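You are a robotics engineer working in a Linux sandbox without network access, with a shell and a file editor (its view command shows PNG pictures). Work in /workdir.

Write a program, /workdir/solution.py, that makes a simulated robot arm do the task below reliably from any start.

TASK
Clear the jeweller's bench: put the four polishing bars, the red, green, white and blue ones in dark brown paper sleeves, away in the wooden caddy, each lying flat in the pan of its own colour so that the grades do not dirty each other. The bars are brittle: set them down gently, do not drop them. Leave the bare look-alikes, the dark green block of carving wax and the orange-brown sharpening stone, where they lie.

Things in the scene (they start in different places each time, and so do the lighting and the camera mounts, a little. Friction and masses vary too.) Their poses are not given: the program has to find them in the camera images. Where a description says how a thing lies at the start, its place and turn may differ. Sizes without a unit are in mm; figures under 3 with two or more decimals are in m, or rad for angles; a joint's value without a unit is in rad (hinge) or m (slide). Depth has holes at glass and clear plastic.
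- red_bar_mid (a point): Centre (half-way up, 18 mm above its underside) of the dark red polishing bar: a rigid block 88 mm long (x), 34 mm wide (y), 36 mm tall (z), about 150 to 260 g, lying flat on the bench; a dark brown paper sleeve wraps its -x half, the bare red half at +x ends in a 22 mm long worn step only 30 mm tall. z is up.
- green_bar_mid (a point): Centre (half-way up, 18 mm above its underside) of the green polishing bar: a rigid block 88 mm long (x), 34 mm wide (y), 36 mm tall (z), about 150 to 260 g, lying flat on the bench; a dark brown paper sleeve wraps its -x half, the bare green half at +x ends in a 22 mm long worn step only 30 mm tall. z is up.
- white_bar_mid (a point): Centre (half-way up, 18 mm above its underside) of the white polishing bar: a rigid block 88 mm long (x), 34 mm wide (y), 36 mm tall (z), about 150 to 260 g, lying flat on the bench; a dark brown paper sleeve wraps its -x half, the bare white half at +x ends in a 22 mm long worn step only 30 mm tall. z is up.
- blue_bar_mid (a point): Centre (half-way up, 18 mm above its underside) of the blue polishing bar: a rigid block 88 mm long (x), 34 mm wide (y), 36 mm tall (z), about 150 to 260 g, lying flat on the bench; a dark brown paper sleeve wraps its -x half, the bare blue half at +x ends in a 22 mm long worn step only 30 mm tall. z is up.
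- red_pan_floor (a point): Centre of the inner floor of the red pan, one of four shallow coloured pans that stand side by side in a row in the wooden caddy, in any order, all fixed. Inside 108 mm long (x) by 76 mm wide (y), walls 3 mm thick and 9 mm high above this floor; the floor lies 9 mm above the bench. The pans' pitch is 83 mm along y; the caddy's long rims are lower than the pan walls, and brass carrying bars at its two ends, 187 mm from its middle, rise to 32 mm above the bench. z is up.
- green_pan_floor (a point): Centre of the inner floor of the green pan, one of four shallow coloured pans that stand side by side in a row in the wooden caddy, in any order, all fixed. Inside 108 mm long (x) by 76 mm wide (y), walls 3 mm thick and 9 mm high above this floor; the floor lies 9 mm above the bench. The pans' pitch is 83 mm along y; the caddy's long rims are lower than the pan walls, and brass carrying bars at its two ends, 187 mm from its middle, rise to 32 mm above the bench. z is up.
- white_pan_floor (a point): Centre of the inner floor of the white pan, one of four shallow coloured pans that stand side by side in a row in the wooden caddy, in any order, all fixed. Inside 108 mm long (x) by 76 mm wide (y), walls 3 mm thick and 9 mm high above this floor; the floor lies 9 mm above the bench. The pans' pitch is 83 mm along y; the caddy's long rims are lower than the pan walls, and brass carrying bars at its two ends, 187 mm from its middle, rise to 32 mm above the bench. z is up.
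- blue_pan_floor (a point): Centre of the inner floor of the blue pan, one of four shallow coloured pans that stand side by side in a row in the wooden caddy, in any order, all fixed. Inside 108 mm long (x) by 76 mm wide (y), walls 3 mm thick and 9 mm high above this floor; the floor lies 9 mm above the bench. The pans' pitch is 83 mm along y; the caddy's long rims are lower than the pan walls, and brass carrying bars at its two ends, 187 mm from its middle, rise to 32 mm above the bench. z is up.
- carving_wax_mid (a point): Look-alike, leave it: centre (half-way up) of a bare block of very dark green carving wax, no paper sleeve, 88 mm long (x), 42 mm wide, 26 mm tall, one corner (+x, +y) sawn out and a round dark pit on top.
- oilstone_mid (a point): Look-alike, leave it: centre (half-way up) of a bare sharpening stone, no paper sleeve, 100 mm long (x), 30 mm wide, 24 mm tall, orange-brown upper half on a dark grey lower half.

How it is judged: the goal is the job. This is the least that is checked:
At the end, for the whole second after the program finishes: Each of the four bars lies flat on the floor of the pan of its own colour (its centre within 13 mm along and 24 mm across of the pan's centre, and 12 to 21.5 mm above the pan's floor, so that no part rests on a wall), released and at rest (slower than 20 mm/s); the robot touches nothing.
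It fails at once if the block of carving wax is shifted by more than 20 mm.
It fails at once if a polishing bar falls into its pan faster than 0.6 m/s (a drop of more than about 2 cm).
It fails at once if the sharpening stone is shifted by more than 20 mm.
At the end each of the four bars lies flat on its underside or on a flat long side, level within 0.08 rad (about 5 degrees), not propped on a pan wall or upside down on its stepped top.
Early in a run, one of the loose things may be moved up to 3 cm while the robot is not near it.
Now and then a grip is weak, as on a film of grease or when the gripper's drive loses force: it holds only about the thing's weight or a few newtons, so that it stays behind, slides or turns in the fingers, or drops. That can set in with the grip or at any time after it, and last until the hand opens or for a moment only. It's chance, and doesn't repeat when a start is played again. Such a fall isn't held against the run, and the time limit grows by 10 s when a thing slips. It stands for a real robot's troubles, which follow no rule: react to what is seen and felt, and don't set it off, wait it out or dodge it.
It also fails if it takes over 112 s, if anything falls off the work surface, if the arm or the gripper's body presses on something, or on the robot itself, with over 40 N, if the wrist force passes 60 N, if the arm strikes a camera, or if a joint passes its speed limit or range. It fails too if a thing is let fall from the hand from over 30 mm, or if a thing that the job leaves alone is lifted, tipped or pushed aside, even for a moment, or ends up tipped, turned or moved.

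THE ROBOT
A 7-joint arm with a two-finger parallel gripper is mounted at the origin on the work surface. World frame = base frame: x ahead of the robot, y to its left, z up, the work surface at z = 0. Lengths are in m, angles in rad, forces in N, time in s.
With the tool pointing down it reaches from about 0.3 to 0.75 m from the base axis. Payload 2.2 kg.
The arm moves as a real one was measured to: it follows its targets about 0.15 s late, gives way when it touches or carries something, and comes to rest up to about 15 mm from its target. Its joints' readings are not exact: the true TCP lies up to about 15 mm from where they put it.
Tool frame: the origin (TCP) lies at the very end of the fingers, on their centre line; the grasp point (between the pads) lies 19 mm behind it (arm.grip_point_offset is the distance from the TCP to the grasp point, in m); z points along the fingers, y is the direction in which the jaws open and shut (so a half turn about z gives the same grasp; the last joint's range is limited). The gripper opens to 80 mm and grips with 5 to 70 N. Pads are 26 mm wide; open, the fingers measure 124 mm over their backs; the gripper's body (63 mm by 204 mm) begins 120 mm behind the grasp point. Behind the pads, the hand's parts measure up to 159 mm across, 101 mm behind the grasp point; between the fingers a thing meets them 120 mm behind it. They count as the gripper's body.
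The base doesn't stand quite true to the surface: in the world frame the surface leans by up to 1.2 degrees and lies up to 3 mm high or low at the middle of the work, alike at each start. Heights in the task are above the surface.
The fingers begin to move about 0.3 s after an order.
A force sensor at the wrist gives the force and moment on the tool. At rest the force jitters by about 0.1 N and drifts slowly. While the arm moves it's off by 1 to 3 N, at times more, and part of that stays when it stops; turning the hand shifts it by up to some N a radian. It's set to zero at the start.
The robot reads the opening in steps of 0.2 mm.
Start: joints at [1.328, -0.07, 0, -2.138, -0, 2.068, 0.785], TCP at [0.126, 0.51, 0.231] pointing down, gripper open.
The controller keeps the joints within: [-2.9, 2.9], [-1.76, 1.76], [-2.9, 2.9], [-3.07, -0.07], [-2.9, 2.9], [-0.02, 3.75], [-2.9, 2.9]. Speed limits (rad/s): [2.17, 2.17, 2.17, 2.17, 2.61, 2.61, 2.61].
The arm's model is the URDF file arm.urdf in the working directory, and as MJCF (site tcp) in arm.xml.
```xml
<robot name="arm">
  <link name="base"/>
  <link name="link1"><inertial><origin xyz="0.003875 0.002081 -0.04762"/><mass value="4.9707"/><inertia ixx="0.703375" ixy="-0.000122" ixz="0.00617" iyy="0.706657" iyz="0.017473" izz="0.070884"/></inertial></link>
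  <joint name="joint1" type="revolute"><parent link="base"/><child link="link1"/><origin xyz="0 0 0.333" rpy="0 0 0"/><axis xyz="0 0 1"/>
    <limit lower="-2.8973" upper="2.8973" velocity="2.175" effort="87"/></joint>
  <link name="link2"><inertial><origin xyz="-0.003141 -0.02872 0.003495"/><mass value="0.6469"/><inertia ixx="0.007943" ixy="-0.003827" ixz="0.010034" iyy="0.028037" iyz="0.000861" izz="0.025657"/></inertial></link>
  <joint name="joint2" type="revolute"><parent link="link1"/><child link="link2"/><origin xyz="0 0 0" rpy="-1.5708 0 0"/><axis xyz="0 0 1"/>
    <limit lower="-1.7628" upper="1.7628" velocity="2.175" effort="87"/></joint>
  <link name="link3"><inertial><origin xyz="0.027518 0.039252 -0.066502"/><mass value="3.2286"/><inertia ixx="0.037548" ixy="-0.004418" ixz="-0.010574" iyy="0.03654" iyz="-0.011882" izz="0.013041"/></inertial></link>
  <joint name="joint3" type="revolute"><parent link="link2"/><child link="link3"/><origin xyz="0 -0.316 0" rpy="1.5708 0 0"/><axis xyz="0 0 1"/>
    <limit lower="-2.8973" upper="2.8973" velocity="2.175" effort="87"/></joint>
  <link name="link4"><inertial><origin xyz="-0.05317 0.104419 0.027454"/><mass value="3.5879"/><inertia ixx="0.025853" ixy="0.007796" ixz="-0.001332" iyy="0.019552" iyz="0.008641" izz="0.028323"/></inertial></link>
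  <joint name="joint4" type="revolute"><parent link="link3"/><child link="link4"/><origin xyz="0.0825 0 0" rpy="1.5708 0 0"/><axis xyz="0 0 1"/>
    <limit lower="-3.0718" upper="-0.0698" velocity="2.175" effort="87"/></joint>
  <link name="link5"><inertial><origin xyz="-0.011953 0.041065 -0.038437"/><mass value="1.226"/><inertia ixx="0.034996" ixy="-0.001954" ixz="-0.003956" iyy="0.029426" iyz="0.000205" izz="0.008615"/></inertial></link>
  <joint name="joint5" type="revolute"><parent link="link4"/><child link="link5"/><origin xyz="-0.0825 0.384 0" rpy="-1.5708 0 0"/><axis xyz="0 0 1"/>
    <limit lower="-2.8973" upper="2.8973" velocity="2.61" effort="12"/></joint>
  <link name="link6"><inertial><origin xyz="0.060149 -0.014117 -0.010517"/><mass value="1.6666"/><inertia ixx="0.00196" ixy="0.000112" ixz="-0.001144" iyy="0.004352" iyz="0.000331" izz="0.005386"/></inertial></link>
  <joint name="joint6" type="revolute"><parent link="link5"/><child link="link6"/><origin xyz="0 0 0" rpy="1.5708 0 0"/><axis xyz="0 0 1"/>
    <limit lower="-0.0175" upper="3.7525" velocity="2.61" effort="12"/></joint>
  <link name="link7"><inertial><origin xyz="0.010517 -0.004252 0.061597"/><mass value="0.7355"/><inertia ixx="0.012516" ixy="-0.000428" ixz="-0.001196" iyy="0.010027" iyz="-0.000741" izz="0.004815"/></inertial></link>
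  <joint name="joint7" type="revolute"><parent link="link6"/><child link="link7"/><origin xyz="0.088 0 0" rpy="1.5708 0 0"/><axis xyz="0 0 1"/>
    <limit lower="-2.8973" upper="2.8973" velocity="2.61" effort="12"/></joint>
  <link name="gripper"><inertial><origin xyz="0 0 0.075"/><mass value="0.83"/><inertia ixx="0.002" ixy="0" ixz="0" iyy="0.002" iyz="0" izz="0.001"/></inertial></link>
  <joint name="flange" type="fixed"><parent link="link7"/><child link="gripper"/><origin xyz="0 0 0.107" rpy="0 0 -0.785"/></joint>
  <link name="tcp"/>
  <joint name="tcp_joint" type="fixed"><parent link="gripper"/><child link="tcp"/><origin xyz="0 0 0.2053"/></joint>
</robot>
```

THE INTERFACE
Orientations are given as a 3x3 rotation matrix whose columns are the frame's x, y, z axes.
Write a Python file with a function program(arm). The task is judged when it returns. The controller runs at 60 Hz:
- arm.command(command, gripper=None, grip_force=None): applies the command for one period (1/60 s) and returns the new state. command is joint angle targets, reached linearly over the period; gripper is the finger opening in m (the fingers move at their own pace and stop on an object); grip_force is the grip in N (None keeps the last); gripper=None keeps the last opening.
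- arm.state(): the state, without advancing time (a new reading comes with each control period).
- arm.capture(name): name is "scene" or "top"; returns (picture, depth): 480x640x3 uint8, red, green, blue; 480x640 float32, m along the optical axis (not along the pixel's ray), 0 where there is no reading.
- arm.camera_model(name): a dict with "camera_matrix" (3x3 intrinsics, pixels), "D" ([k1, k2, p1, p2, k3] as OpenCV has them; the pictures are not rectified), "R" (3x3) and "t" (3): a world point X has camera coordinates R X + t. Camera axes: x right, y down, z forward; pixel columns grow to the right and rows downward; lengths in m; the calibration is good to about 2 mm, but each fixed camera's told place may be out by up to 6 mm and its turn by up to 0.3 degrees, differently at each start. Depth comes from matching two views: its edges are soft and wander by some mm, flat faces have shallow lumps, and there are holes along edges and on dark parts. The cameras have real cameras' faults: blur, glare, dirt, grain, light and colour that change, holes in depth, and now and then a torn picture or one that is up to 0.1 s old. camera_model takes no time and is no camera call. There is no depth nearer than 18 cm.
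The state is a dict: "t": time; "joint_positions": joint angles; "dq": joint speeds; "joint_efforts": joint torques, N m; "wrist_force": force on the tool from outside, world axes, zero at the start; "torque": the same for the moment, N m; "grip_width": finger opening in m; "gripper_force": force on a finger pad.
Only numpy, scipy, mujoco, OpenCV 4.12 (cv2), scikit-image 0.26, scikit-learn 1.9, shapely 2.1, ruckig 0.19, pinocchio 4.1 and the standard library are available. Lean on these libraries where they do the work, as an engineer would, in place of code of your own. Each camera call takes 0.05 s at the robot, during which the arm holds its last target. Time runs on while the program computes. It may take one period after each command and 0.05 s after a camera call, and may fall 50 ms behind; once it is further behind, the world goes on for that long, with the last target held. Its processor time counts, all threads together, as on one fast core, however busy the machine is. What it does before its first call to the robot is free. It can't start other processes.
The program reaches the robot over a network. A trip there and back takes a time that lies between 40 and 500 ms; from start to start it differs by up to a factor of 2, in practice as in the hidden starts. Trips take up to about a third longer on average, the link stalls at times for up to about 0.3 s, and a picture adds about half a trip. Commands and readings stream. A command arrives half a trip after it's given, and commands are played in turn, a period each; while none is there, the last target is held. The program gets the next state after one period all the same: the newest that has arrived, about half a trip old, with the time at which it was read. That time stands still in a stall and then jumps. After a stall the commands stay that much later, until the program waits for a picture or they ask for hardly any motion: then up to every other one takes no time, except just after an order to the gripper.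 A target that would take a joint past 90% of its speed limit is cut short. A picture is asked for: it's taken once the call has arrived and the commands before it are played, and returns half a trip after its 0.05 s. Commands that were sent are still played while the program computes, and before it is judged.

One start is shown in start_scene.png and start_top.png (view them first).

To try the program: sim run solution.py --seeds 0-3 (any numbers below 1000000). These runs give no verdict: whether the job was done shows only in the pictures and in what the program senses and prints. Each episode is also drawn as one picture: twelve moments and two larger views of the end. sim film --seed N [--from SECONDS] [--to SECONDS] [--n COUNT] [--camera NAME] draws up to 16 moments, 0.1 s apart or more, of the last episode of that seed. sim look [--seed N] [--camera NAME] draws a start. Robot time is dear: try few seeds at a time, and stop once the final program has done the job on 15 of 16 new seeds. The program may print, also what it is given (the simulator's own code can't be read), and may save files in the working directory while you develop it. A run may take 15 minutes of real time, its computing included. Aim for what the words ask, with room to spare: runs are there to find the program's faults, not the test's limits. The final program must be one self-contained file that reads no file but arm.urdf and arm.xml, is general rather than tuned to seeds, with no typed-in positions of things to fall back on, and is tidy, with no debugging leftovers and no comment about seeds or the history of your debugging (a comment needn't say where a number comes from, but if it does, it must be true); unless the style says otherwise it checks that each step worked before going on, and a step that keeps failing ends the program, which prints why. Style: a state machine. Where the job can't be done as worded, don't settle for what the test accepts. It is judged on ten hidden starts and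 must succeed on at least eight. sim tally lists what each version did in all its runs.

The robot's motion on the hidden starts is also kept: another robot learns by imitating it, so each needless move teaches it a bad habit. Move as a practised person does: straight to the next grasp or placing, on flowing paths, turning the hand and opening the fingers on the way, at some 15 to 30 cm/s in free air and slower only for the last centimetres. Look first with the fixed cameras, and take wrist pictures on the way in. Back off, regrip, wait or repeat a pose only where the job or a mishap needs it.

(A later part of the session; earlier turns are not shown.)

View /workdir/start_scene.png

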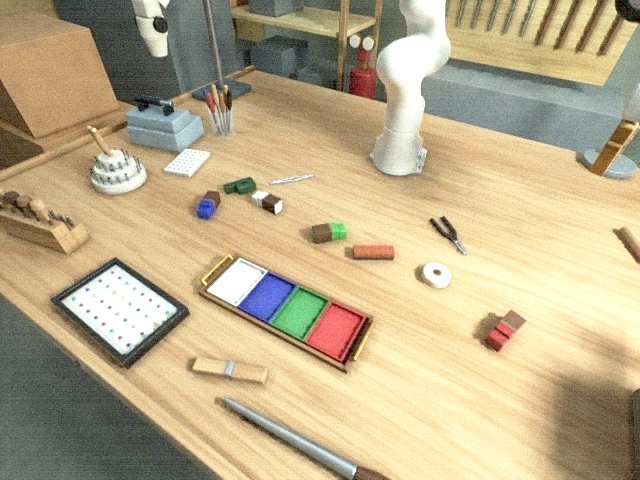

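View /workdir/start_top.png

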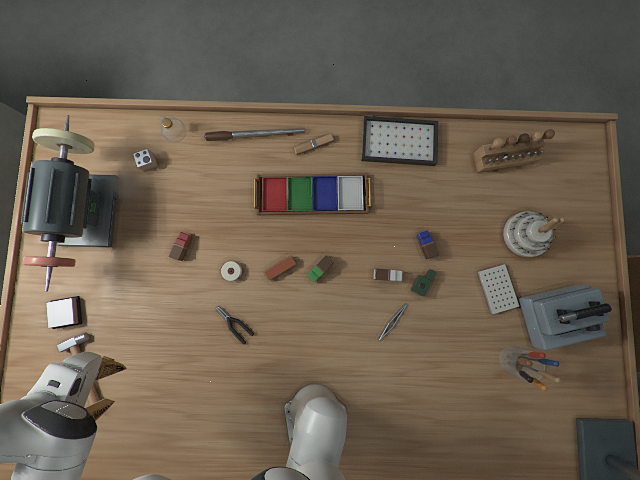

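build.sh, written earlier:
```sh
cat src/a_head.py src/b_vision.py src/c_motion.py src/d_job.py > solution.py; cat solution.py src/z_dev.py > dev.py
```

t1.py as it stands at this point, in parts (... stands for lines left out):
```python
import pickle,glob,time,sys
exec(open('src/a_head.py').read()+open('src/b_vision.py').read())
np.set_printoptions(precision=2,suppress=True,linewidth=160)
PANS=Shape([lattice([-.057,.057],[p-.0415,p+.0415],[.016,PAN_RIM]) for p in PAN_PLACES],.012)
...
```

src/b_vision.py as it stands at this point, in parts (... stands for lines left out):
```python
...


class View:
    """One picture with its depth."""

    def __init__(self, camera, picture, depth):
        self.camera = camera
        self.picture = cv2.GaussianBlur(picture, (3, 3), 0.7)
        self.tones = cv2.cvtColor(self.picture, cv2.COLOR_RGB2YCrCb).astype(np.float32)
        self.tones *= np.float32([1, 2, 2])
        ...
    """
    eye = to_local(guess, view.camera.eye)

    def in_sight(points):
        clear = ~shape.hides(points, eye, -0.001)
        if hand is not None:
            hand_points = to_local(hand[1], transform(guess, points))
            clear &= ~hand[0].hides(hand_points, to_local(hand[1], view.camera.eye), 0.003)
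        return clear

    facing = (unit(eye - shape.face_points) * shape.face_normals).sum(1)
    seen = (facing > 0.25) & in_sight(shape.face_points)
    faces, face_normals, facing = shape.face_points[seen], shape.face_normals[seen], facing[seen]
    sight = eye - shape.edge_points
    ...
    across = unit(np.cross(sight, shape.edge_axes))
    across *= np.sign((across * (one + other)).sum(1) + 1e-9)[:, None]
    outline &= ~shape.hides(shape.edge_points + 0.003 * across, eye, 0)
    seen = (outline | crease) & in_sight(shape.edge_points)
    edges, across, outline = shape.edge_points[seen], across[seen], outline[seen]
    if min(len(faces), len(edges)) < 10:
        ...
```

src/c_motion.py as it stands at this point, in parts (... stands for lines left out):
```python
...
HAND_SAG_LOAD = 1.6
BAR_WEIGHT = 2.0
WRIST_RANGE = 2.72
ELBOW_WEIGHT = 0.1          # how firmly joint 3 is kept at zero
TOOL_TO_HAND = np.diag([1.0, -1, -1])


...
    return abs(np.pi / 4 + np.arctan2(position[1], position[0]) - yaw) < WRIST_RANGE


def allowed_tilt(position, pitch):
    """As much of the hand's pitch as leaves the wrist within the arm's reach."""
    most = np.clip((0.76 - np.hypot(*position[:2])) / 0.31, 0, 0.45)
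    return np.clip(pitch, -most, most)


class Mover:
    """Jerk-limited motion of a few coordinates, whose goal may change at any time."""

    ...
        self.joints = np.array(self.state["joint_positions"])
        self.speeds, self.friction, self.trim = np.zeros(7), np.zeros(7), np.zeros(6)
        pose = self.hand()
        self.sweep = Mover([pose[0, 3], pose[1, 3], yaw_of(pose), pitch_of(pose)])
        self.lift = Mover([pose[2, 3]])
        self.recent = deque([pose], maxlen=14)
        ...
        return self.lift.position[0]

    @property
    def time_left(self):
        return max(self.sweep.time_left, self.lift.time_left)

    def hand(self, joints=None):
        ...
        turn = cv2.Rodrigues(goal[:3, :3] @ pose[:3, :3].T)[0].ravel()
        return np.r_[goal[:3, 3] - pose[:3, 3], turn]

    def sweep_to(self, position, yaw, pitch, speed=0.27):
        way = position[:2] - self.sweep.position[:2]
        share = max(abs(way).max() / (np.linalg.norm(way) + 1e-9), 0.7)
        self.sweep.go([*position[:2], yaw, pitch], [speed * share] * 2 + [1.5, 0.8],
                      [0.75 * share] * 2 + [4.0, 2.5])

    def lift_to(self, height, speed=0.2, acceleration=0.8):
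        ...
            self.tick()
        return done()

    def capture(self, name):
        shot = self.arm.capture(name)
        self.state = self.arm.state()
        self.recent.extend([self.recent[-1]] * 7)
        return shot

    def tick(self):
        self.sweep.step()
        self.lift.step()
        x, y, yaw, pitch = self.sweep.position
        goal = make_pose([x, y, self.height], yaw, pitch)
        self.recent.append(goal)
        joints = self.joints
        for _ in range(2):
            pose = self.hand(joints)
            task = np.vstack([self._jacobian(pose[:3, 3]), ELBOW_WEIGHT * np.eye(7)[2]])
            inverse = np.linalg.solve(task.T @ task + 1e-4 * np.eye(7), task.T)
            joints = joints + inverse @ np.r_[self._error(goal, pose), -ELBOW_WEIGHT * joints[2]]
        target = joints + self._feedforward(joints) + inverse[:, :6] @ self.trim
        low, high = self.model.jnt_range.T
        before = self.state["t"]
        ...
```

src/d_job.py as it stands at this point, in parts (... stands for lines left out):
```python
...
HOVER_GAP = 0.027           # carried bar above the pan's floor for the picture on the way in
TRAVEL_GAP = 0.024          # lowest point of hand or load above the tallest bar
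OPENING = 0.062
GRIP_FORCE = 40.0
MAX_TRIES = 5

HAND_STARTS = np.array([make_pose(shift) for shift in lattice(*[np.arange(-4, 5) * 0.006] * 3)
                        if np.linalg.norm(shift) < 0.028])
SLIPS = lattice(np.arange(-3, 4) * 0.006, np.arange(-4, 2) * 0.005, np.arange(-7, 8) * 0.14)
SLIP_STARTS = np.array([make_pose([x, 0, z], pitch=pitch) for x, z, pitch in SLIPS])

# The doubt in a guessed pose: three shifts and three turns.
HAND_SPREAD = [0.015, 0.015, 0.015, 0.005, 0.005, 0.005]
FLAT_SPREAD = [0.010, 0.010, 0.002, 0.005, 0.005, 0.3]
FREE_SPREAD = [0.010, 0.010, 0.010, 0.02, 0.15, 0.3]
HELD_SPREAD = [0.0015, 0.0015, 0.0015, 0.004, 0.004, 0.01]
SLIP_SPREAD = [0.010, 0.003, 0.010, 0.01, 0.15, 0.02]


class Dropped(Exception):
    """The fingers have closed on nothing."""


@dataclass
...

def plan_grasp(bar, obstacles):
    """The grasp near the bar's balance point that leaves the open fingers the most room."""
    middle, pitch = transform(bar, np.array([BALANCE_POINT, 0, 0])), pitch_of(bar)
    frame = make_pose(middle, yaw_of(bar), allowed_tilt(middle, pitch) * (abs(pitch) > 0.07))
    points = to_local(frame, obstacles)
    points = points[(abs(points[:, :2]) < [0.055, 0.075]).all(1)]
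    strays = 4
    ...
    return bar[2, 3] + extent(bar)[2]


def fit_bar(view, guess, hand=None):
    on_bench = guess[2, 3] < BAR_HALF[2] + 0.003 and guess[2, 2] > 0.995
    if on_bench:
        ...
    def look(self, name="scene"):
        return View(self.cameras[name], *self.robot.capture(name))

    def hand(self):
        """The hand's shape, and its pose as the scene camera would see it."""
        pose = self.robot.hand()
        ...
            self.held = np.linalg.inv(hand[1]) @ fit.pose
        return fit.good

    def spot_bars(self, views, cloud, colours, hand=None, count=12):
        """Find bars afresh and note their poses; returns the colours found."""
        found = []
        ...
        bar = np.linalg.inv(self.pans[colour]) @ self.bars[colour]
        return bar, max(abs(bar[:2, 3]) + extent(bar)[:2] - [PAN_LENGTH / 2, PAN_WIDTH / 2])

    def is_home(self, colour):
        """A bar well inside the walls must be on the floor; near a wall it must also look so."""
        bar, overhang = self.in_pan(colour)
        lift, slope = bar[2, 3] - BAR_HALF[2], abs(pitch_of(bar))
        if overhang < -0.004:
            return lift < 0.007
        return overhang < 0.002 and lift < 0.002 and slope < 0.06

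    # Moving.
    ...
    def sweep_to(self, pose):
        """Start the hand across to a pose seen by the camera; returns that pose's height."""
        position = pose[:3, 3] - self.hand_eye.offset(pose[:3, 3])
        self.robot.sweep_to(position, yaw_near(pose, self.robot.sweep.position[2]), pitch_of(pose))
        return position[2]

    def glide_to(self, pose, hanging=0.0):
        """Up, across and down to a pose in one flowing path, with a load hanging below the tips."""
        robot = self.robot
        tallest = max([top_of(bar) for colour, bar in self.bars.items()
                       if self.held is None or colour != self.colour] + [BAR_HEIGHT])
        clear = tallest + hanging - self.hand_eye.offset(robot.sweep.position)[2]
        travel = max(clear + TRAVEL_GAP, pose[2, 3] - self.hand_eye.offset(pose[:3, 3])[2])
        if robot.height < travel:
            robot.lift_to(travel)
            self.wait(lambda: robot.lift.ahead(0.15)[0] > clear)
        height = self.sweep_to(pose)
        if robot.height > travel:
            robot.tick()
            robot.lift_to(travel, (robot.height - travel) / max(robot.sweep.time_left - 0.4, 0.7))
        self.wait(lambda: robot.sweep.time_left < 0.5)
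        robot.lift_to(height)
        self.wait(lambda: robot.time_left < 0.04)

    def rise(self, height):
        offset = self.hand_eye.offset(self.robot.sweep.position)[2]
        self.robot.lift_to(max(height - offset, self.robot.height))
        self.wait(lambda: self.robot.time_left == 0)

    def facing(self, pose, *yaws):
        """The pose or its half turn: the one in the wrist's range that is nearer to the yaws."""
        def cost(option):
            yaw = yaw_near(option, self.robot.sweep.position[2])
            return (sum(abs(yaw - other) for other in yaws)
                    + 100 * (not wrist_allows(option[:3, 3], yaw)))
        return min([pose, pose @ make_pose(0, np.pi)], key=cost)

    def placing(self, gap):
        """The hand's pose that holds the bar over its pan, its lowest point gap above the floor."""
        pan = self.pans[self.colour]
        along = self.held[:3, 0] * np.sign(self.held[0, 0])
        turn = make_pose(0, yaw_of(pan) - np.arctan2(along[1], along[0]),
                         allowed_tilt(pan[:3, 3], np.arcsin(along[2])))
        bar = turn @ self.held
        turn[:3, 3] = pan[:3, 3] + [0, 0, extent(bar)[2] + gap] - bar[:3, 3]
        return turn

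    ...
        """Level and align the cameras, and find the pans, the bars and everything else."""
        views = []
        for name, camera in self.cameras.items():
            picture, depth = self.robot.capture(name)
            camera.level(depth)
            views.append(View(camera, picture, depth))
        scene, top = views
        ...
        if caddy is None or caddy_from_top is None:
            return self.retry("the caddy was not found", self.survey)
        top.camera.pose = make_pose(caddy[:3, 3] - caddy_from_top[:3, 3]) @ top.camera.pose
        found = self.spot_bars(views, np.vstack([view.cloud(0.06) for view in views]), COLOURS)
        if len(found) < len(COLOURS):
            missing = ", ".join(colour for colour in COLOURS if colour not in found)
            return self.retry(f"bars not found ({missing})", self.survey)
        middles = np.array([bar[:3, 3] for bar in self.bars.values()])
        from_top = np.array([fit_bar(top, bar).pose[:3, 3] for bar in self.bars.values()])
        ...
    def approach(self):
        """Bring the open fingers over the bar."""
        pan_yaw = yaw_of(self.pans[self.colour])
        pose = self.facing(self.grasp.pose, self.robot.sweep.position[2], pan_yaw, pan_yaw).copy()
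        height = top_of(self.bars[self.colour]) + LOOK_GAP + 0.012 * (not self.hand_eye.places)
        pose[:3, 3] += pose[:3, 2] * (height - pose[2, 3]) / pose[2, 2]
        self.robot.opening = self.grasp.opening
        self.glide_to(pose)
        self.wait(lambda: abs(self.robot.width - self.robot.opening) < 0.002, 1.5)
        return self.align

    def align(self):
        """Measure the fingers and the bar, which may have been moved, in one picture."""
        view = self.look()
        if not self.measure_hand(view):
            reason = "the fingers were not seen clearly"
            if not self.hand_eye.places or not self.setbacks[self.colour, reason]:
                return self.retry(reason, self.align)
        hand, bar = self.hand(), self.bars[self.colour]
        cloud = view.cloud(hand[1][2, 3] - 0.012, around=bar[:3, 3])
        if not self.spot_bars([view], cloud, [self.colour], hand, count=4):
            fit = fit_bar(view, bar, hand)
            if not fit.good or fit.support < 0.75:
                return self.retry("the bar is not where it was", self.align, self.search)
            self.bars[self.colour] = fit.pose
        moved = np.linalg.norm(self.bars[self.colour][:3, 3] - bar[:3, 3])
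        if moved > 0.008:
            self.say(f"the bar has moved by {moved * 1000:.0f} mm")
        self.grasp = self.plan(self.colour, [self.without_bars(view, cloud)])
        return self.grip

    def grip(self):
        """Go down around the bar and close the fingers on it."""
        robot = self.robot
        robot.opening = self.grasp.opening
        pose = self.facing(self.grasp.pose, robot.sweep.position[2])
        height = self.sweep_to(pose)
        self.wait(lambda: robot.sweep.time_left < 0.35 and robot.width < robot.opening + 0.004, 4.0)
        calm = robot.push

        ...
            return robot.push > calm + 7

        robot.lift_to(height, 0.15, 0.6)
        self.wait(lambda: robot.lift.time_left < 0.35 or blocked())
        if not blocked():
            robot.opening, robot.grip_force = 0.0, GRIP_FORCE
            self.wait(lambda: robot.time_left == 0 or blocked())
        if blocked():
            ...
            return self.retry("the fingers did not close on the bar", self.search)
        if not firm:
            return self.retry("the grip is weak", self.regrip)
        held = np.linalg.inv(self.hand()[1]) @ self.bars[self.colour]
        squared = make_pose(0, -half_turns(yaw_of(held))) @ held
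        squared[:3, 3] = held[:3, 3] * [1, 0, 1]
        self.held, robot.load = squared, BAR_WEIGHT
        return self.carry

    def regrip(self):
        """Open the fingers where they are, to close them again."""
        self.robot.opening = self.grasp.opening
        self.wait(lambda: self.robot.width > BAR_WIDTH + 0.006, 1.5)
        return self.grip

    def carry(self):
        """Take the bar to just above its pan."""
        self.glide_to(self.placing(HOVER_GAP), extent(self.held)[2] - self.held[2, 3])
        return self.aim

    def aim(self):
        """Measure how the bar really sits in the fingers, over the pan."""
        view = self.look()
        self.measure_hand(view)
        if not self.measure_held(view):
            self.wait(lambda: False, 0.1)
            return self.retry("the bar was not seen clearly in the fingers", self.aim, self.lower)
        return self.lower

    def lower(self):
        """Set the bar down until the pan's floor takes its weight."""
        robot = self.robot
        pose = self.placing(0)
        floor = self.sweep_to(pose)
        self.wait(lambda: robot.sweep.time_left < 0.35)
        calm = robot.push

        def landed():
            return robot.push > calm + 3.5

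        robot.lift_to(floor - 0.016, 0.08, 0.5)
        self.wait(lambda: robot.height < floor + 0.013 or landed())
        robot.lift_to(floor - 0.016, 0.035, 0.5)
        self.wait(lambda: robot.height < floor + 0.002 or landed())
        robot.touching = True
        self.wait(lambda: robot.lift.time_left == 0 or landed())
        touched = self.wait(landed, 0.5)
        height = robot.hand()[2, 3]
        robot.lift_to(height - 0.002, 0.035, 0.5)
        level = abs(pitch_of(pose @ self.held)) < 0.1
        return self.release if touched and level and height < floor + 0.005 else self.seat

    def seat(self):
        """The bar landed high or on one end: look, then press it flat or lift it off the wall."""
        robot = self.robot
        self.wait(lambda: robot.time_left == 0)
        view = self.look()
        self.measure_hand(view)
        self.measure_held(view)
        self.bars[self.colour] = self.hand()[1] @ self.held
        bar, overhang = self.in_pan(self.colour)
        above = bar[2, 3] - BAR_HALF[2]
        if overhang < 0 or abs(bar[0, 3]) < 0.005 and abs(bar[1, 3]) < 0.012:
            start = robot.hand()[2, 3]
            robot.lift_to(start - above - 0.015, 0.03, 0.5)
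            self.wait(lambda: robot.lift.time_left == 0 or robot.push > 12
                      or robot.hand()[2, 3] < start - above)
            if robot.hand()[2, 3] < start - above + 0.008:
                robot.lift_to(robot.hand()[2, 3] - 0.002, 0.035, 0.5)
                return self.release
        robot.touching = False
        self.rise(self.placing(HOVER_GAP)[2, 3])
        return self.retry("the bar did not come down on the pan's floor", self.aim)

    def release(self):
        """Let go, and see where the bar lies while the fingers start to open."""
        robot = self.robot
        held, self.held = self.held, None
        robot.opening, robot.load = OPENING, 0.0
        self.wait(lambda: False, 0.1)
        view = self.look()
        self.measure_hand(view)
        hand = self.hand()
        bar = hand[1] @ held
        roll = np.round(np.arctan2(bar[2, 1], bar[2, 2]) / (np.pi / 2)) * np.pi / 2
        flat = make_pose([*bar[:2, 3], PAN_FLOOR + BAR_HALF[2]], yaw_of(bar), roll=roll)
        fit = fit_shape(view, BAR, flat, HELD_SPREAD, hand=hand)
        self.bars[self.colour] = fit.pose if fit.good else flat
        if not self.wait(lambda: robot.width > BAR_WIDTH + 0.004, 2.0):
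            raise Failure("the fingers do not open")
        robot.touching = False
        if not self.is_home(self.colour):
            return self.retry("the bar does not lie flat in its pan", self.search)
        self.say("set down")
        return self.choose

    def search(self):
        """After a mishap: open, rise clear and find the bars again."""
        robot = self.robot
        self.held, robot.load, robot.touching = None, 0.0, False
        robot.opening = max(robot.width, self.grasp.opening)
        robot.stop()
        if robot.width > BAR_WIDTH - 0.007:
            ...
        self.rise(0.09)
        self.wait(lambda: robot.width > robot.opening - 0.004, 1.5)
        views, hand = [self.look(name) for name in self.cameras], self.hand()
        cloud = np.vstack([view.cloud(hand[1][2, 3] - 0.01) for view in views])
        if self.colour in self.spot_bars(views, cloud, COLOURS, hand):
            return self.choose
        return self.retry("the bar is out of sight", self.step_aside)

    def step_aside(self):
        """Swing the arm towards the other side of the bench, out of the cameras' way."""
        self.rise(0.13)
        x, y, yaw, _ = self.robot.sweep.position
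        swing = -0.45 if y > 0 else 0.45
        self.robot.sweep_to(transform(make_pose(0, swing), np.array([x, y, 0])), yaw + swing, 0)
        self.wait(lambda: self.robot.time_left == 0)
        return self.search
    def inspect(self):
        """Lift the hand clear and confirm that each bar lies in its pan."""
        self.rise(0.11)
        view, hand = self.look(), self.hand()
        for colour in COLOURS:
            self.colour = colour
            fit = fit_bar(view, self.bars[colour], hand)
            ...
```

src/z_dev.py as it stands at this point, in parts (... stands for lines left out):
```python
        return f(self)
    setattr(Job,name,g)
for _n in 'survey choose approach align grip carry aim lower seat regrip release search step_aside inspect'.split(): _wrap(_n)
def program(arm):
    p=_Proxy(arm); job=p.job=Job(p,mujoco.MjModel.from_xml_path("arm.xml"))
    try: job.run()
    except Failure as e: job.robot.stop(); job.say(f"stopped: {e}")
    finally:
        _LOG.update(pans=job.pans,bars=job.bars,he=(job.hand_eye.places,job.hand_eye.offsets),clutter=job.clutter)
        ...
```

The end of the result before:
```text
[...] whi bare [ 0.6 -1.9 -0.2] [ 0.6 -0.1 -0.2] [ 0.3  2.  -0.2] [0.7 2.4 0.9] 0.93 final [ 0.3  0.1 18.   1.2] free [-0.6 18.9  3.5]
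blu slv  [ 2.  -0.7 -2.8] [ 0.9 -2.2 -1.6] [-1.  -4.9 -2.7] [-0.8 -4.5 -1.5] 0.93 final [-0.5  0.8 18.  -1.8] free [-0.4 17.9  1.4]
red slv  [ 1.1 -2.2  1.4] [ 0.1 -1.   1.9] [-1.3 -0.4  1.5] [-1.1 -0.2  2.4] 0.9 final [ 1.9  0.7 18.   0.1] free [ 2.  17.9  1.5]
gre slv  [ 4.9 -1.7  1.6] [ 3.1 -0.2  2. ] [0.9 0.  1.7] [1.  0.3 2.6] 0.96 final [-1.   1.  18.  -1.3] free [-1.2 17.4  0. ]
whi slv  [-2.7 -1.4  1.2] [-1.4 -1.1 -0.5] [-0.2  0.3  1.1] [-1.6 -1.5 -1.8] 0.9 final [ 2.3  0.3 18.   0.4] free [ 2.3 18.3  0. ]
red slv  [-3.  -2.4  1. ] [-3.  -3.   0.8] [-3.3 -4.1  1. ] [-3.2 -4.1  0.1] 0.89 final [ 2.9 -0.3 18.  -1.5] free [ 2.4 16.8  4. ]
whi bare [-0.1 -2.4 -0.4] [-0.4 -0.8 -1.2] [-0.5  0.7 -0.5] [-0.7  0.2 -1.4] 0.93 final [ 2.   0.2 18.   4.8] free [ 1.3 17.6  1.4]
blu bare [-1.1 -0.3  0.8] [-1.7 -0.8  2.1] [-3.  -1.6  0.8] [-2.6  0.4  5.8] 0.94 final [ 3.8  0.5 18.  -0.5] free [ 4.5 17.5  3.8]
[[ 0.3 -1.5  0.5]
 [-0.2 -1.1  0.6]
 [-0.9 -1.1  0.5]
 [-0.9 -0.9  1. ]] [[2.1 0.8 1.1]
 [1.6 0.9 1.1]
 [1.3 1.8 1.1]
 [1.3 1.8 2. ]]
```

```bash
cd /workdir; python - <<'E'
def sub(s,a,b):
    assert s.count(a)==1,(s.count(a),a); return s.replace(a,b)
def between(s,a,b,new):
    i=s.index(a); j=s.index(b,i); return s[:i]+new+s[j:]
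b=open('src/b_vision.py').read()
b=sub(b,'''    """One picture with its depth."""

    def __init__(self, camera, picture, depth):
        self.camera = camera
''','''    """One picture with its depth, and the hand's pose by the joint readings at that moment."""

    def __init__(self, camera, picture, depth, hand=None):
        self.camera, self.hand = camera, hand
''')
b=sub(b,"def in_sight(points):","def in_sight(points, margin):")
b=sub(b,"view.camera.eye), 0.003)","view.camera.eye), margin)")
b=sub(b,"in_sight(shape.face_points)","in_sight(shape.face_points, 0.006)")
b=sub(b,"in_sight(shape.edge_points)","in_sight(shape.edge_points, 0.003)")
open('src/b_vision.py','w').write(b)

c=open('src/c_motion.py').read()
c=between(c,"def allowed_tilt","class Mover","")
c=sub(c,"ELBOW_WEIGHT = 0.1          # how firmly joint 3 is kept at zero\n","EXPOSURE = 0.05             # a picture is this much older than the state that comes with it\n")
c=sub(c,'''            task = np.vstack([self._jacobian(pose[:3, 3]), ELBOW_WEIGHT * np.eye(7)[2]])
            inverse = np.linalg.solve(task.T @ task + 1e-4 * np.eye(7), task.T)
            joints = joints + inverse @ np.r_[self._error(goal, pose), -ELBOW_WEIGHT * joints[2]]
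''','''            # The seventh equation keeps joint 3 at zero.
            inverse = np.linalg.inv(np.vstack([self._jacobian(pose[:3, 3]), np.eye(7)[2]]))
            joints = joints + inverse @ np.r_[self._error(goal, pose), -joints[2]]
''')
c=sub(c,"yaw_of(pose), pitch_of(pose)])","yaw_of(pose)])")
c=sub(c,"def sweep_to(self, position, yaw, pitch, speed=0.27)","def sweep_to(self, position, yaw, speed=0.27)")
c=sub(c,'''        self.sweep.go([*position[:2], yaw, pitch], [speed * share] * 2 + [1.5, 0.8],
                      [0.75 * share] * 2 + [4.0, 2.5])''','''        self.sweep.go([*position[:2], yaw], [speed * share] * 2 + [1.5], [0.75 * share] * 2 + [4.0])''')
c=sub(c,'''        x, y, yaw, pitch = self.sweep.position
        goal = make_pose([x, y, self.height], yaw, pitch)
''','''        goal = self.goal
''')
c=sub(c,'''    @property
    def time_left(self):''','''    @property
    def goal(self):
        x, y, yaw = self.sweep.position
        return make_pose([x, y, self.height], yaw)

    @property
    def time_left(self):''')
c=between(c,"    def capture(self","    def tick",'''    def capture(self, name):
        """A picture, its depth and the hand's pose when it was taken."""
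        before = self.state
        picture, depth = self.arm.capture(name)
        self.state = after = self.arm.state()
        self.recent.extend([self.recent[-1]] * 7)
        back = EXPOSURE / max(after["t"] - before["t"], EXPOSURE)
        joints = (1 - back) * after["joint_positions"] + back * before["joint_positions"]
        return picture, depth, self.hand(joints)

''')
open('src/c_motion.py','w').write(c)

d=open('src/d_job.py').read()
d=sub(d,"GRIP_FORCE = 40.0\n","GRIP_FORCE = 40.0\nLOOSE_GRIP = 6.0            # lets a bar swivel between the pads\nLOOK_SPEED = 0.05           # of the descent while a picture is taken\n")
d=between(d,"SLIPS = ","\n# The doubt","")
d=between(d,"FREE_SPREAD =","\n\nclass Dropped",'''FREE_SPREAD = [0.010, 0.010, 0.010, 0.02, 0.15, 0.3]
HELD_SPREAD = [0.002, 0.001, 0.0005, 0.003, 0.003, 0.01]
SLID_SPREAD = [0.010, 0.002, 0.010, 0.003, 0.003, 0.01]
''')
d=sub(d,'''    middle, pitch = transform(bar, np.array([BALANCE_POINT, 0, 0])), pitch_of(bar)
    frame = make_pose(middle, yaw_of(bar), allowed_tilt(middle, pitch) * (abs(pitch) > 0.07))
''','''    frame = make_pose(transform(bar, np.array([BALANCE_POINT, 0, 0])), yaw_of(bar))
''')
d=sub(d,'''def fit_bar(view''','''def laid_flat(bar, position):
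    """The bar on the face that is nearest to being its lowest, with its middle at position."""
    quarter_turns = np.round(np.arctan2(bar[2, 1], bar[2, 2]) / (np.pi / 2))
    return make_pose(position, yaw_of(bar), roll=quarter_turns * np.pi / 2)


def fit_bar(view''')
d=between(d,"    def hand(self):","    def spot_bars",'''    def hand(self, view=None):
        """The hand's shape, and its pose in the scene camera's frame: now, or in a view."""
        pose = self.robot.hand() if view is None else view.hand.copy()
        pose[:3, 3] += self.hand_eye.offset(pose[:3, 3])
        return HANDS[np.clip(round(self.robot.width / 0.002), 0, len(HANDS) - 1)], pose

    def measure_hand(self, view):
        """Find the hand in the view and learn from it how far off the joint readings are."""
        shape, guess = self.hand(view)
        fit = fit_shape(view, shape, guess, HAND_SPREAD, HAND_STARTS)
        surprise = np.linalg.norm(fit.pose[:3, 3] - guess[:3, 3])
        if not fit.good or surprise > (0.018 if self.hand_eye.places else 0.035):
            return False
        told = view.hand[:3, 3]
        self.hand_eye.add(told, fit.pose[:3, 3] - told, 0.015 / np.sqrt(fit.count))
        return True

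''')
d=between(d,"    def is_home","    # Moving",'''    def is_home(self, colour):
        """A bar well inside the walls must be on the floor; near a wall it must also look so."""
        bar, overhang = self.in_pan(colour)
        lift = bar[2, 3] - BAR_HALF[2]
        return overhang < 0.003 and lift < (0.007 if overhang < -0.004 else 0.0023)

''')
d=sub(d,"self.robot.sweep.position[2]), pitch_of(pose))","self.robot.sweep.position[2]))")
d=between(d,"    def glide_to","    def rise",'''    def glide_to(self, pose, hanging=0.0):
        """Up, across and down through a pose in one flowing path, with a load below the tips.

        Returns as the hand passes the pose, sinking slowly and straight.
        """
        robot = self.robot
        tallest = max([top_of(bar) for colour, bar in self.bars.items()
                       if self.held is None or colour != self.colour] + [BAR_HEIGHT])
        clear = tallest + hanging - self.hand_eye.offset(robot.sweep.position)[2]
        height = pose[2, 3] - self.hand_eye.offset(pose[:3, 3])[2]
        travel = max(clear + TRAVEL_GAP, height + 0.012)
        if robot.height < travel:
            robot.lift_to(travel)
            self.wait(lambda: robot.lift.ahead(0.15)[0] > clear)
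        self.sweep_to(pose)
        robot.tick()
        if robot.height > travel:
            robot.lift_to(height, (robot.height - height) / max(robot.sweep.time_left, 0.7))
        self.wait(lambda: robot.sweep.time_left < 0.6 and abs(robot.width - robot.opening) < 0.02
                  or robot.sweep.time_left < 0.6 and self.held is not None)
        self.wait(lambda: robot.sweep.time_left <= max(robot.height - height, 0) / LOOK_SPEED)
        robot.lift_to(height - 0.008, LOOK_SPEED * (2 if robot.height > height + 0.04 else 1))
        self.wait(lambda: robot.height < height + 0.015)
        robot.lift_to(height - 0.008, LOOK_SPEED)
        self.wait(lambda: robot.height < height and robot.sweep.time_left == 0)

''')
d=sub(d,'''        self.wait(lambda: robot.sweep.time_left < 0.6 and abs(robot.width - robot.opening) < 0.02
                  or robot.sweep.time_left < 0.6 and self.held is not None)
        self.wait(lambda: robot.sweep.time_left <= max(robot.height - height, 0) / LOOK_SPEED)
        robot.lift_to(height - 0.008, LOOK_SPEED * (2 if robot.height > height + 0.04 else 1))
        self.wait(lambda: robot.height < height + 0.015)
''','''            self.wait(lambda: robot.height < height + 0.015)
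        else:
            self.wait(lambda: robot.sweep.time_left < min((travel - height) / LOOK_SPEED, 0.6))
''')
d=sub(d,"robot.lift_to(height, (robot.height - height) / max(robot.sweep.time_left, 0.7))","robot.lift_to(height - 0.008,\n                          (robot.height - height) / max(robot.sweep.time_left - 0.2, 0.6))")
d=between(d,"    def placing","    # States",'''    def placing(self, gap):
        """The hand's pose that holds the bar's middle over its pan's, gap above lying on it."""
        pan = self.pans[self.colour]
        pose = make_pose(0, yaw_of(pan) - half_turns(yaw_of(self.held)))
        pose[:3, 3] = pan[:3, 3] + [0, 0, BAR_HALF[2] + gap] - transform(pose, self.held[:3, 3])
        return pose

''')
d=sub(d,'''            picture, depth = self.robot.capture(name)
''','''            picture, depth, _ = self.robot.capture(name)
''')
d=between(d,"        pose = self.facing(self.grasp.pose, self.robot.sweep.position[2], pan_yaw","    def grip",'''        pose = self.facing(self.grasp.pose, self.robot.sweep.position[2], pan_yaw, pan_yaw).copy()
        pose[2, 3] = top_of(self.bars[self.colour]) + LOOK_GAP + 0.012 * (not self.hand_eye.places)
        self.robot.opening = self.grasp.opening
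        self.glide_to(pose)
        return self.align

    def align(self):
        """Measure the fingers and the bar, which may have been moved, in one picture."""
        view = self.look()
        if not self.measure_hand(view):
            reason = "the fingers were not seen clearly"
            if not self.hand_eye.places or not self.setbacks[self.colour, reason]:
                self.robot.stop()
                return self.retry(reason, self.align)
        hand, bar = self.hand(view), self.bars[self.colour]
        cloud = view.cloud(hand[1][2, 3] - 0.008, around=bar[:3, 3])
        guesses = [bar]
        for block, _ in find_blocks(cloud, 4):
            shift = (block[:3, 3] - bar[:3, 3]) * [1, 1, 0]
            if np.linalg.norm(shift) < 0.045:
                turn = half_turns(yaw_of(block) - yaw_of(bar))
                guesses.append(make_pose(bar[:3, 3] + shift, turn) @ make_pose(-bar[:3, 3]) @ bar)
        fit = min((fit_bar(view, guess, hand) for guess in guesses), key=lambda fit: fit.misfit)
        if not fit.good or fit.support < 0.65:
            self.robot.stop()
            return self.retry("the bar is not where it was", self.align, self.search)
        self.bars[self.colour] = fit.pose
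        moved = np.linalg.norm(fit.pose[:3, 3] - bar[:3, 3])
        if moved > 0.008:
            self.say(f"the bar has moved by {moved * 1000:.0f} mm")
        self.grasp = self.plan(self.colour, [self.without_bars(view, cloud)])
        return self.grip

''')
d=sub(d,"robot.lift.time_left < 0.35 or blocked()","robot.lift.time_left < 0.4 or blocked()")
d=sub(d,"        robot.opening = self.grasp.opening\n        pose = self.facing(self.grasp.pose, robot.sweep.position[2])\n        height = self.sweep_to(pose)\n","        robot.opening, robot.grip_force = self.grasp.opening, GRIP_FORCE\n        height = self.sweep_to(self.facing(self.grasp.pose, robot.sweep.position[2]))\n")
d=sub(d,"robot.sweep.time_left < 0.35 and robot.width < robot.opening + 0.004, 4.0)","robot.sweep.time_left < 0.38\n                  and abs(robot.width - robot.opening) < 0.004, 4.0)")
d=sub(d,"robot.opening, robot.grip_force = 0.0, GRIP_FORCE","robot.opening = 0.0")
d=between(d,"        held = np.linalg.inv(self.hand()[1]) @ self.bars","    def regrip",'''        # Closing centres the bar between the fingers and squares it to them.
        held = np.linalg.inv(self.hand()[1]) @ self.bars[self.colour]
        self.held = make_pose(0, -half_turns(yaw_of(held))) @ held
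        self.held[:3, 3] = held[:3, 3] * [1, 0, 1]
        robot.load = BAR_WEIGHT
        return self.carry

''')
d=sub(d,"self.robot.width > BAR_WIDTH + 0.006, 1.5)\n        return self.grip","self.robot.width > self.robot.opening - 0.004, 1.5)\n        return self.grip")
d=between(d,"    def carry","    def search",'''    def carry(self):
        """Take the bar to just above its pan."""
        droop = extent(self.held)[2] - BAR_HALF[2]
        self.glide_to(self.placing(HOVER_GAP + droop), extent(self.held)[2] - self.held[2, 3])
        return self.aim

    def aim(self):
        """Measure the hand over the pan, and touch up the bar's place between the fingers."""
        view = self.look()
        self.measure_hand(view)
        hand = self.hand(view)
        fit = fit_shape(view, BAR, hand[1] @ self.held, HELD_SPREAD, hand=hand)
        held = np.linalg.inv(hand[1]) @ fit.pose
        if fit.good and np.linalg.norm(held[:3, 3] - self.held[:3, 3]) < 0.006:
            self.held[:2, 3] = held[:2, 3]
        return self.lower

    def lower(self):
        """Set the bar down until the pan takes its weight."""
        robot = self.robot
        floor = self.sweep_to(self.placing(0))
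        self.wait(lambda: robot.sweep.time_left < 0.38)
        calm = min(robot.push, 0)

        def landed():
            return robot.push > calm + 3.5

        robot.lift_to(floor - 0.02, 0.08, 0.5)
        self.wait(lambda: robot.height < floor + 0.013 or landed())
        robot.lift_to(floor - 0.02, 0.035, 0.5)
        self.wait(lambda: robot.height < floor + 0.002 or landed())
        robot.touching = True
        if not self.wait(landed, 1.5):
            return self.retry("the pan's floor was not felt", self.seat)
        if robot.hand()[2, 3] > floor + 0.006:
            return self.retry("the bar landed early", self.seat)
        return self.release

    def seat(self):
        """The bar has slid, turned or met a wall: let it swivel flat, then see where it is."""
        robot = self.robot
        robot.grip_force = LOOSE_GRIP
        robot.lift_to(robot.hand()[2, 3] - 0.003, 0.035, 0.5)
        self.wait(lambda: robot.state["gripper_force"] < 2 * LOOSE_GRIP, 0.6)
        lowest = self.placing(-TIP_HEIGHT / 2)[2, 3] - self.hand_eye.offset(robot.goal[:3, 3])[2]
        robot.lift_to(lowest - 0.008, 0.03, 0.5)
        self.wait(lambda: robot.push > 6 or robot.lift.time_left == 0)
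        robot.lift_to(robot.hand()[2, 3] - 0.002, 0.035, 0.5)
        view = self.look()
        hand = self.hand(view)
        middle = transform(hand[1], self.held[:3, 3])
        flat = laid_flat(hand[1] @ self.held, [*middle[:2], PAN_FLOOR + BAR_HALF[2]])
        fit = fit_shape(view, BAR, flat, SLID_SPREAD, hand=hand)
        self.bars[self.colour] = fit.pose if fit.good else flat
        self.held = np.linalg.inv(hand[1]) @ self.bars[self.colour]
        if self.in_pan(self.colour)[1] < -0.001:
            return self.release
        robot.grip_force = GRIP_FORCE
        self.wait(lambda: robot.state["gripper_force"] > 0.6 * GRIP_FORCE, 0.6)
        robot.touching = False
        self.rise(self.placing(HOVER_GAP)[2, 3])
        return self.retry("the bar is on the pan's wall", self.lower)

    def release(self):
        """Let go, and see where the bar lies while the fingers start to open."""
        robot = self.robot
        held, self.held = self.held, None
        robot.lift_to(robot.hand()[2, 3] - 0.002, 0.035, 0.5)
        robot.opening, robot.load = OPENING, 0.0
        self.wait(lambda: False, 0.1)
        view = self.look()
        self.measure_hand(view)
        hand = self.hand(view)
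        bar = hand[1] @ held
        flat = laid_flat(bar, [*bar[:2, 3], PAN_FLOOR + BAR_HALF[2]])
        fit = fit_shape(view, BAR, flat, HELD_SPREAD, hand=hand)
        self.bars[self.colour] = fit.pose if fit.good else flat
        if not self.wait(lambda: robot.width > BAR_WIDTH + 0.004, 2.0):
            raise Failure("the fingers do not open")
        robot.touching = False
        if not self.is_home(self.colour):
            return self.retry("the bar does not lie flat in its pan", self.search)
        self.say("set down")
        return self.choose

''')
d=sub(d,'''        self.held, robot.load, robot.touching = None, 0.0, False
''','''        if self.held is not None:
            self.bars[self.colour][:2, 3] = self.hand()[1][:2, 3]
        self.held, robot.load, robot.touching = None, 0.0, False
''')
d=sub(d,'''for view in views])
        if self.colour in self.spot''','''for view in views])
        cloud = cloud[np.any([np.linalg.norm(cloud - bar[:3, 3], axis=1) < 0.2
                              for bar in self.bars.values()], 0)]
        if self.colour in self.spot''')
d=sub(d,"x, y, yaw, _ = self.robot.sweep.position","x, y, yaw = self.robot.sweep.position")
d=sub(d,"yaw + swing, 0)","yaw + swing)")
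d=sub(d,"        view, hand = self.look(), self.hand()\n","        view = self.look()\n        hand = self.hand(view)\n")
open('src/d_job.py','w').write(d)
z=open('src/z_dev.py').read()
z=sub(z,"    try: job.run()\n","    try: job.run(); _truth(job)\n")
z=sub(z,"def program(arm):",'''def _truth(job):
    R=job.robot; R.lift_to(.2); R.sweep_to(np.array([.3,.45,0]),.9,.4); R.run_until(lambda:R.time_left==0); job.look('top'); job.look('scene')
def program(arm):''')
open('src/z_dev.py','w').write(z)
E
sh build.sh; python t3.py | grep choose | cut -c1-150 | head -3;  time sim run dev.py --seeds 12,15,28,22
```

```text
choose blue [(62, 14.0), (62, 14.0), (62, 14.0), (62, 14.0)] [706.34  11.07   1.87] 1.97 [0.57 0.32 0.1  0.48 0.02 0.47 1.06]
choose red [(62, 14.0), (62, 14.0), (62, 14.0), (62, 14.0)] [894.54  12.7    2.13] 2.25 [0.46 0.61 0.1  0.76 0.03 0.4  0.16]
choose white [(62, 14.0), (62, 14.0), (62, 14.0), (62, 14.0)] [1141.42   12.11    1.69] 2.03 [0.5  0.43 0.1  0.33 0.04 0.43 0.99]
seed 12: ran (32.33 s, 0.32 s of it while the program computed)
  peaks (forces smoothed over 0.04 s; joint_speed as a share of its limit): {'wrist_N': 7.76, 'joint_speed': 0.53}
  printed:
      7.8 s  blue: set down
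     13.5 s  red: set down
     20.3 s  white: set down
     22.8 s  green: the bar has moved by 24 mm
     27.3 s  green: set down
     28.3 s  red: in its pan: +0.4 mm along, +0.4 across, 17.7 up, 8.6 clear of the walls
     28.3 s  green: in its pan: +0.6 mm along, -1.3 across, 18.9 up, 8.3 clear of the walls
     28.3 s  white: in its pan: +0.1 mm along, -0.5 across, 17.7 up, 9.1 clear of the walls
     28.3 s  blue: in its pan: -0.6 mm along, +0.7 across, 17.1 up, 8.6 clear of the walls
    data/r20591196
seed 15: ran (32.6 s, 0.35 s of it while the program computed)
  peaks (forces smoothed over 0.04 s; joint_speed as a share of its limit): {'wrist_N': 6.63, 'joint_speed': 0.49}
  printed:
      4.0 s  white: the bar slipped out of the fingers
     10.4 s  white: set down
     15.9 s  green: set down
     21.8 s  red: set down
     28.0 s  blue: set down
     28.9 s  red: in its pan: +0.1 mm along, +0.9 across, 18.4 up, 9.6 clear of the walls
     28.9 s  green: in its pan: -0.9 mm along, +0.2 across, 17.7 up, 8.1 clear of the walls
     28.9 s  white: in its pan: +0.0 mm along, +0.4 across, 17.3 up, 9.8 clear of the walls
     28.9 s  blue: in its pan: +1.8 mm along, -0.2 across, 17.8 up, 7.4 clear of the walls
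    data/r20622268
seed 28: ran (35.2 s, 0.38 s of it while the program computed)
  peaks (forces smoothed over 0.04 s; joint_speed as a share of its limit): {'wrist_N': 7.28, 'joint_speed': 0.38}
  printed:
      4.0 s  green: the bar slipped out of the fingers
     10.4 s  green: set down
     17.0 s  blue: set down
     24.0 s  white: set down
     30.8 s  red: set down
     31.7 s  red: in its pan: +3.2 mm along, +2.7 across, 18.3 up, 6.2 clear of the walls
     31.7 s  green: in its pan: +1.0 mm along, +1.4 across, 17.0 up, 8.0 clear of the walls
     31.7 s  white: in its pan: +3.1 mm along, +0.7 across, 17.8 up, 6.2 clear of the walls
     31.7 s  blue: in its pan: +2.8 mm along, +2.6 across, 18.3 up, 6.6 clear of the walls
    data/r20636209
seed 22: ran (32.75 s, 0.3 s of it while the program computed)
  peaks (forces smoothed over 0.04 s; joint_speed as a share of its limit): {'wrist_N': 6.74, 'joint_speed': 0.66}
  printed:
      7.6 s  white: set down
     13.6 s  green: set down
     15.9 s  red: the bar has moved by 16 mm
     21.6 s  red: set down
     27.7 s  blue: set down
     28.7 s  red: in its pan: +1.0 mm along, +2.3 across, 16.5 up, 8.1 clear of the walls
     28.7 s  green: in its pan: +1.1 mm along, +2.2 across, 17.5 up, 8.0 clear of the walls
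     28.7 s  white: in its pan: -0.2 mm along, +3.4 across, 18.0 up, 8.6 clear of the walls
     28.7 s  blue: in its pan: +2.0 mm along, +1.8 across, 16.6 up, 6.3 clear of the walls
    data/r20585492
seed 12 drawn, picture: /workdir/pics/film_22_12.png
seed 15 drawn, picture: /workdir/pics/film_22_15.png
seed 22 drawn, picture: /workdir/pics/film_22_22.png
seed 28 drawn, picture: /workdir/pics/film_22_28.png
4 run

real	3m18.548s
user	0m0.067s
sys	0m0.030s
```

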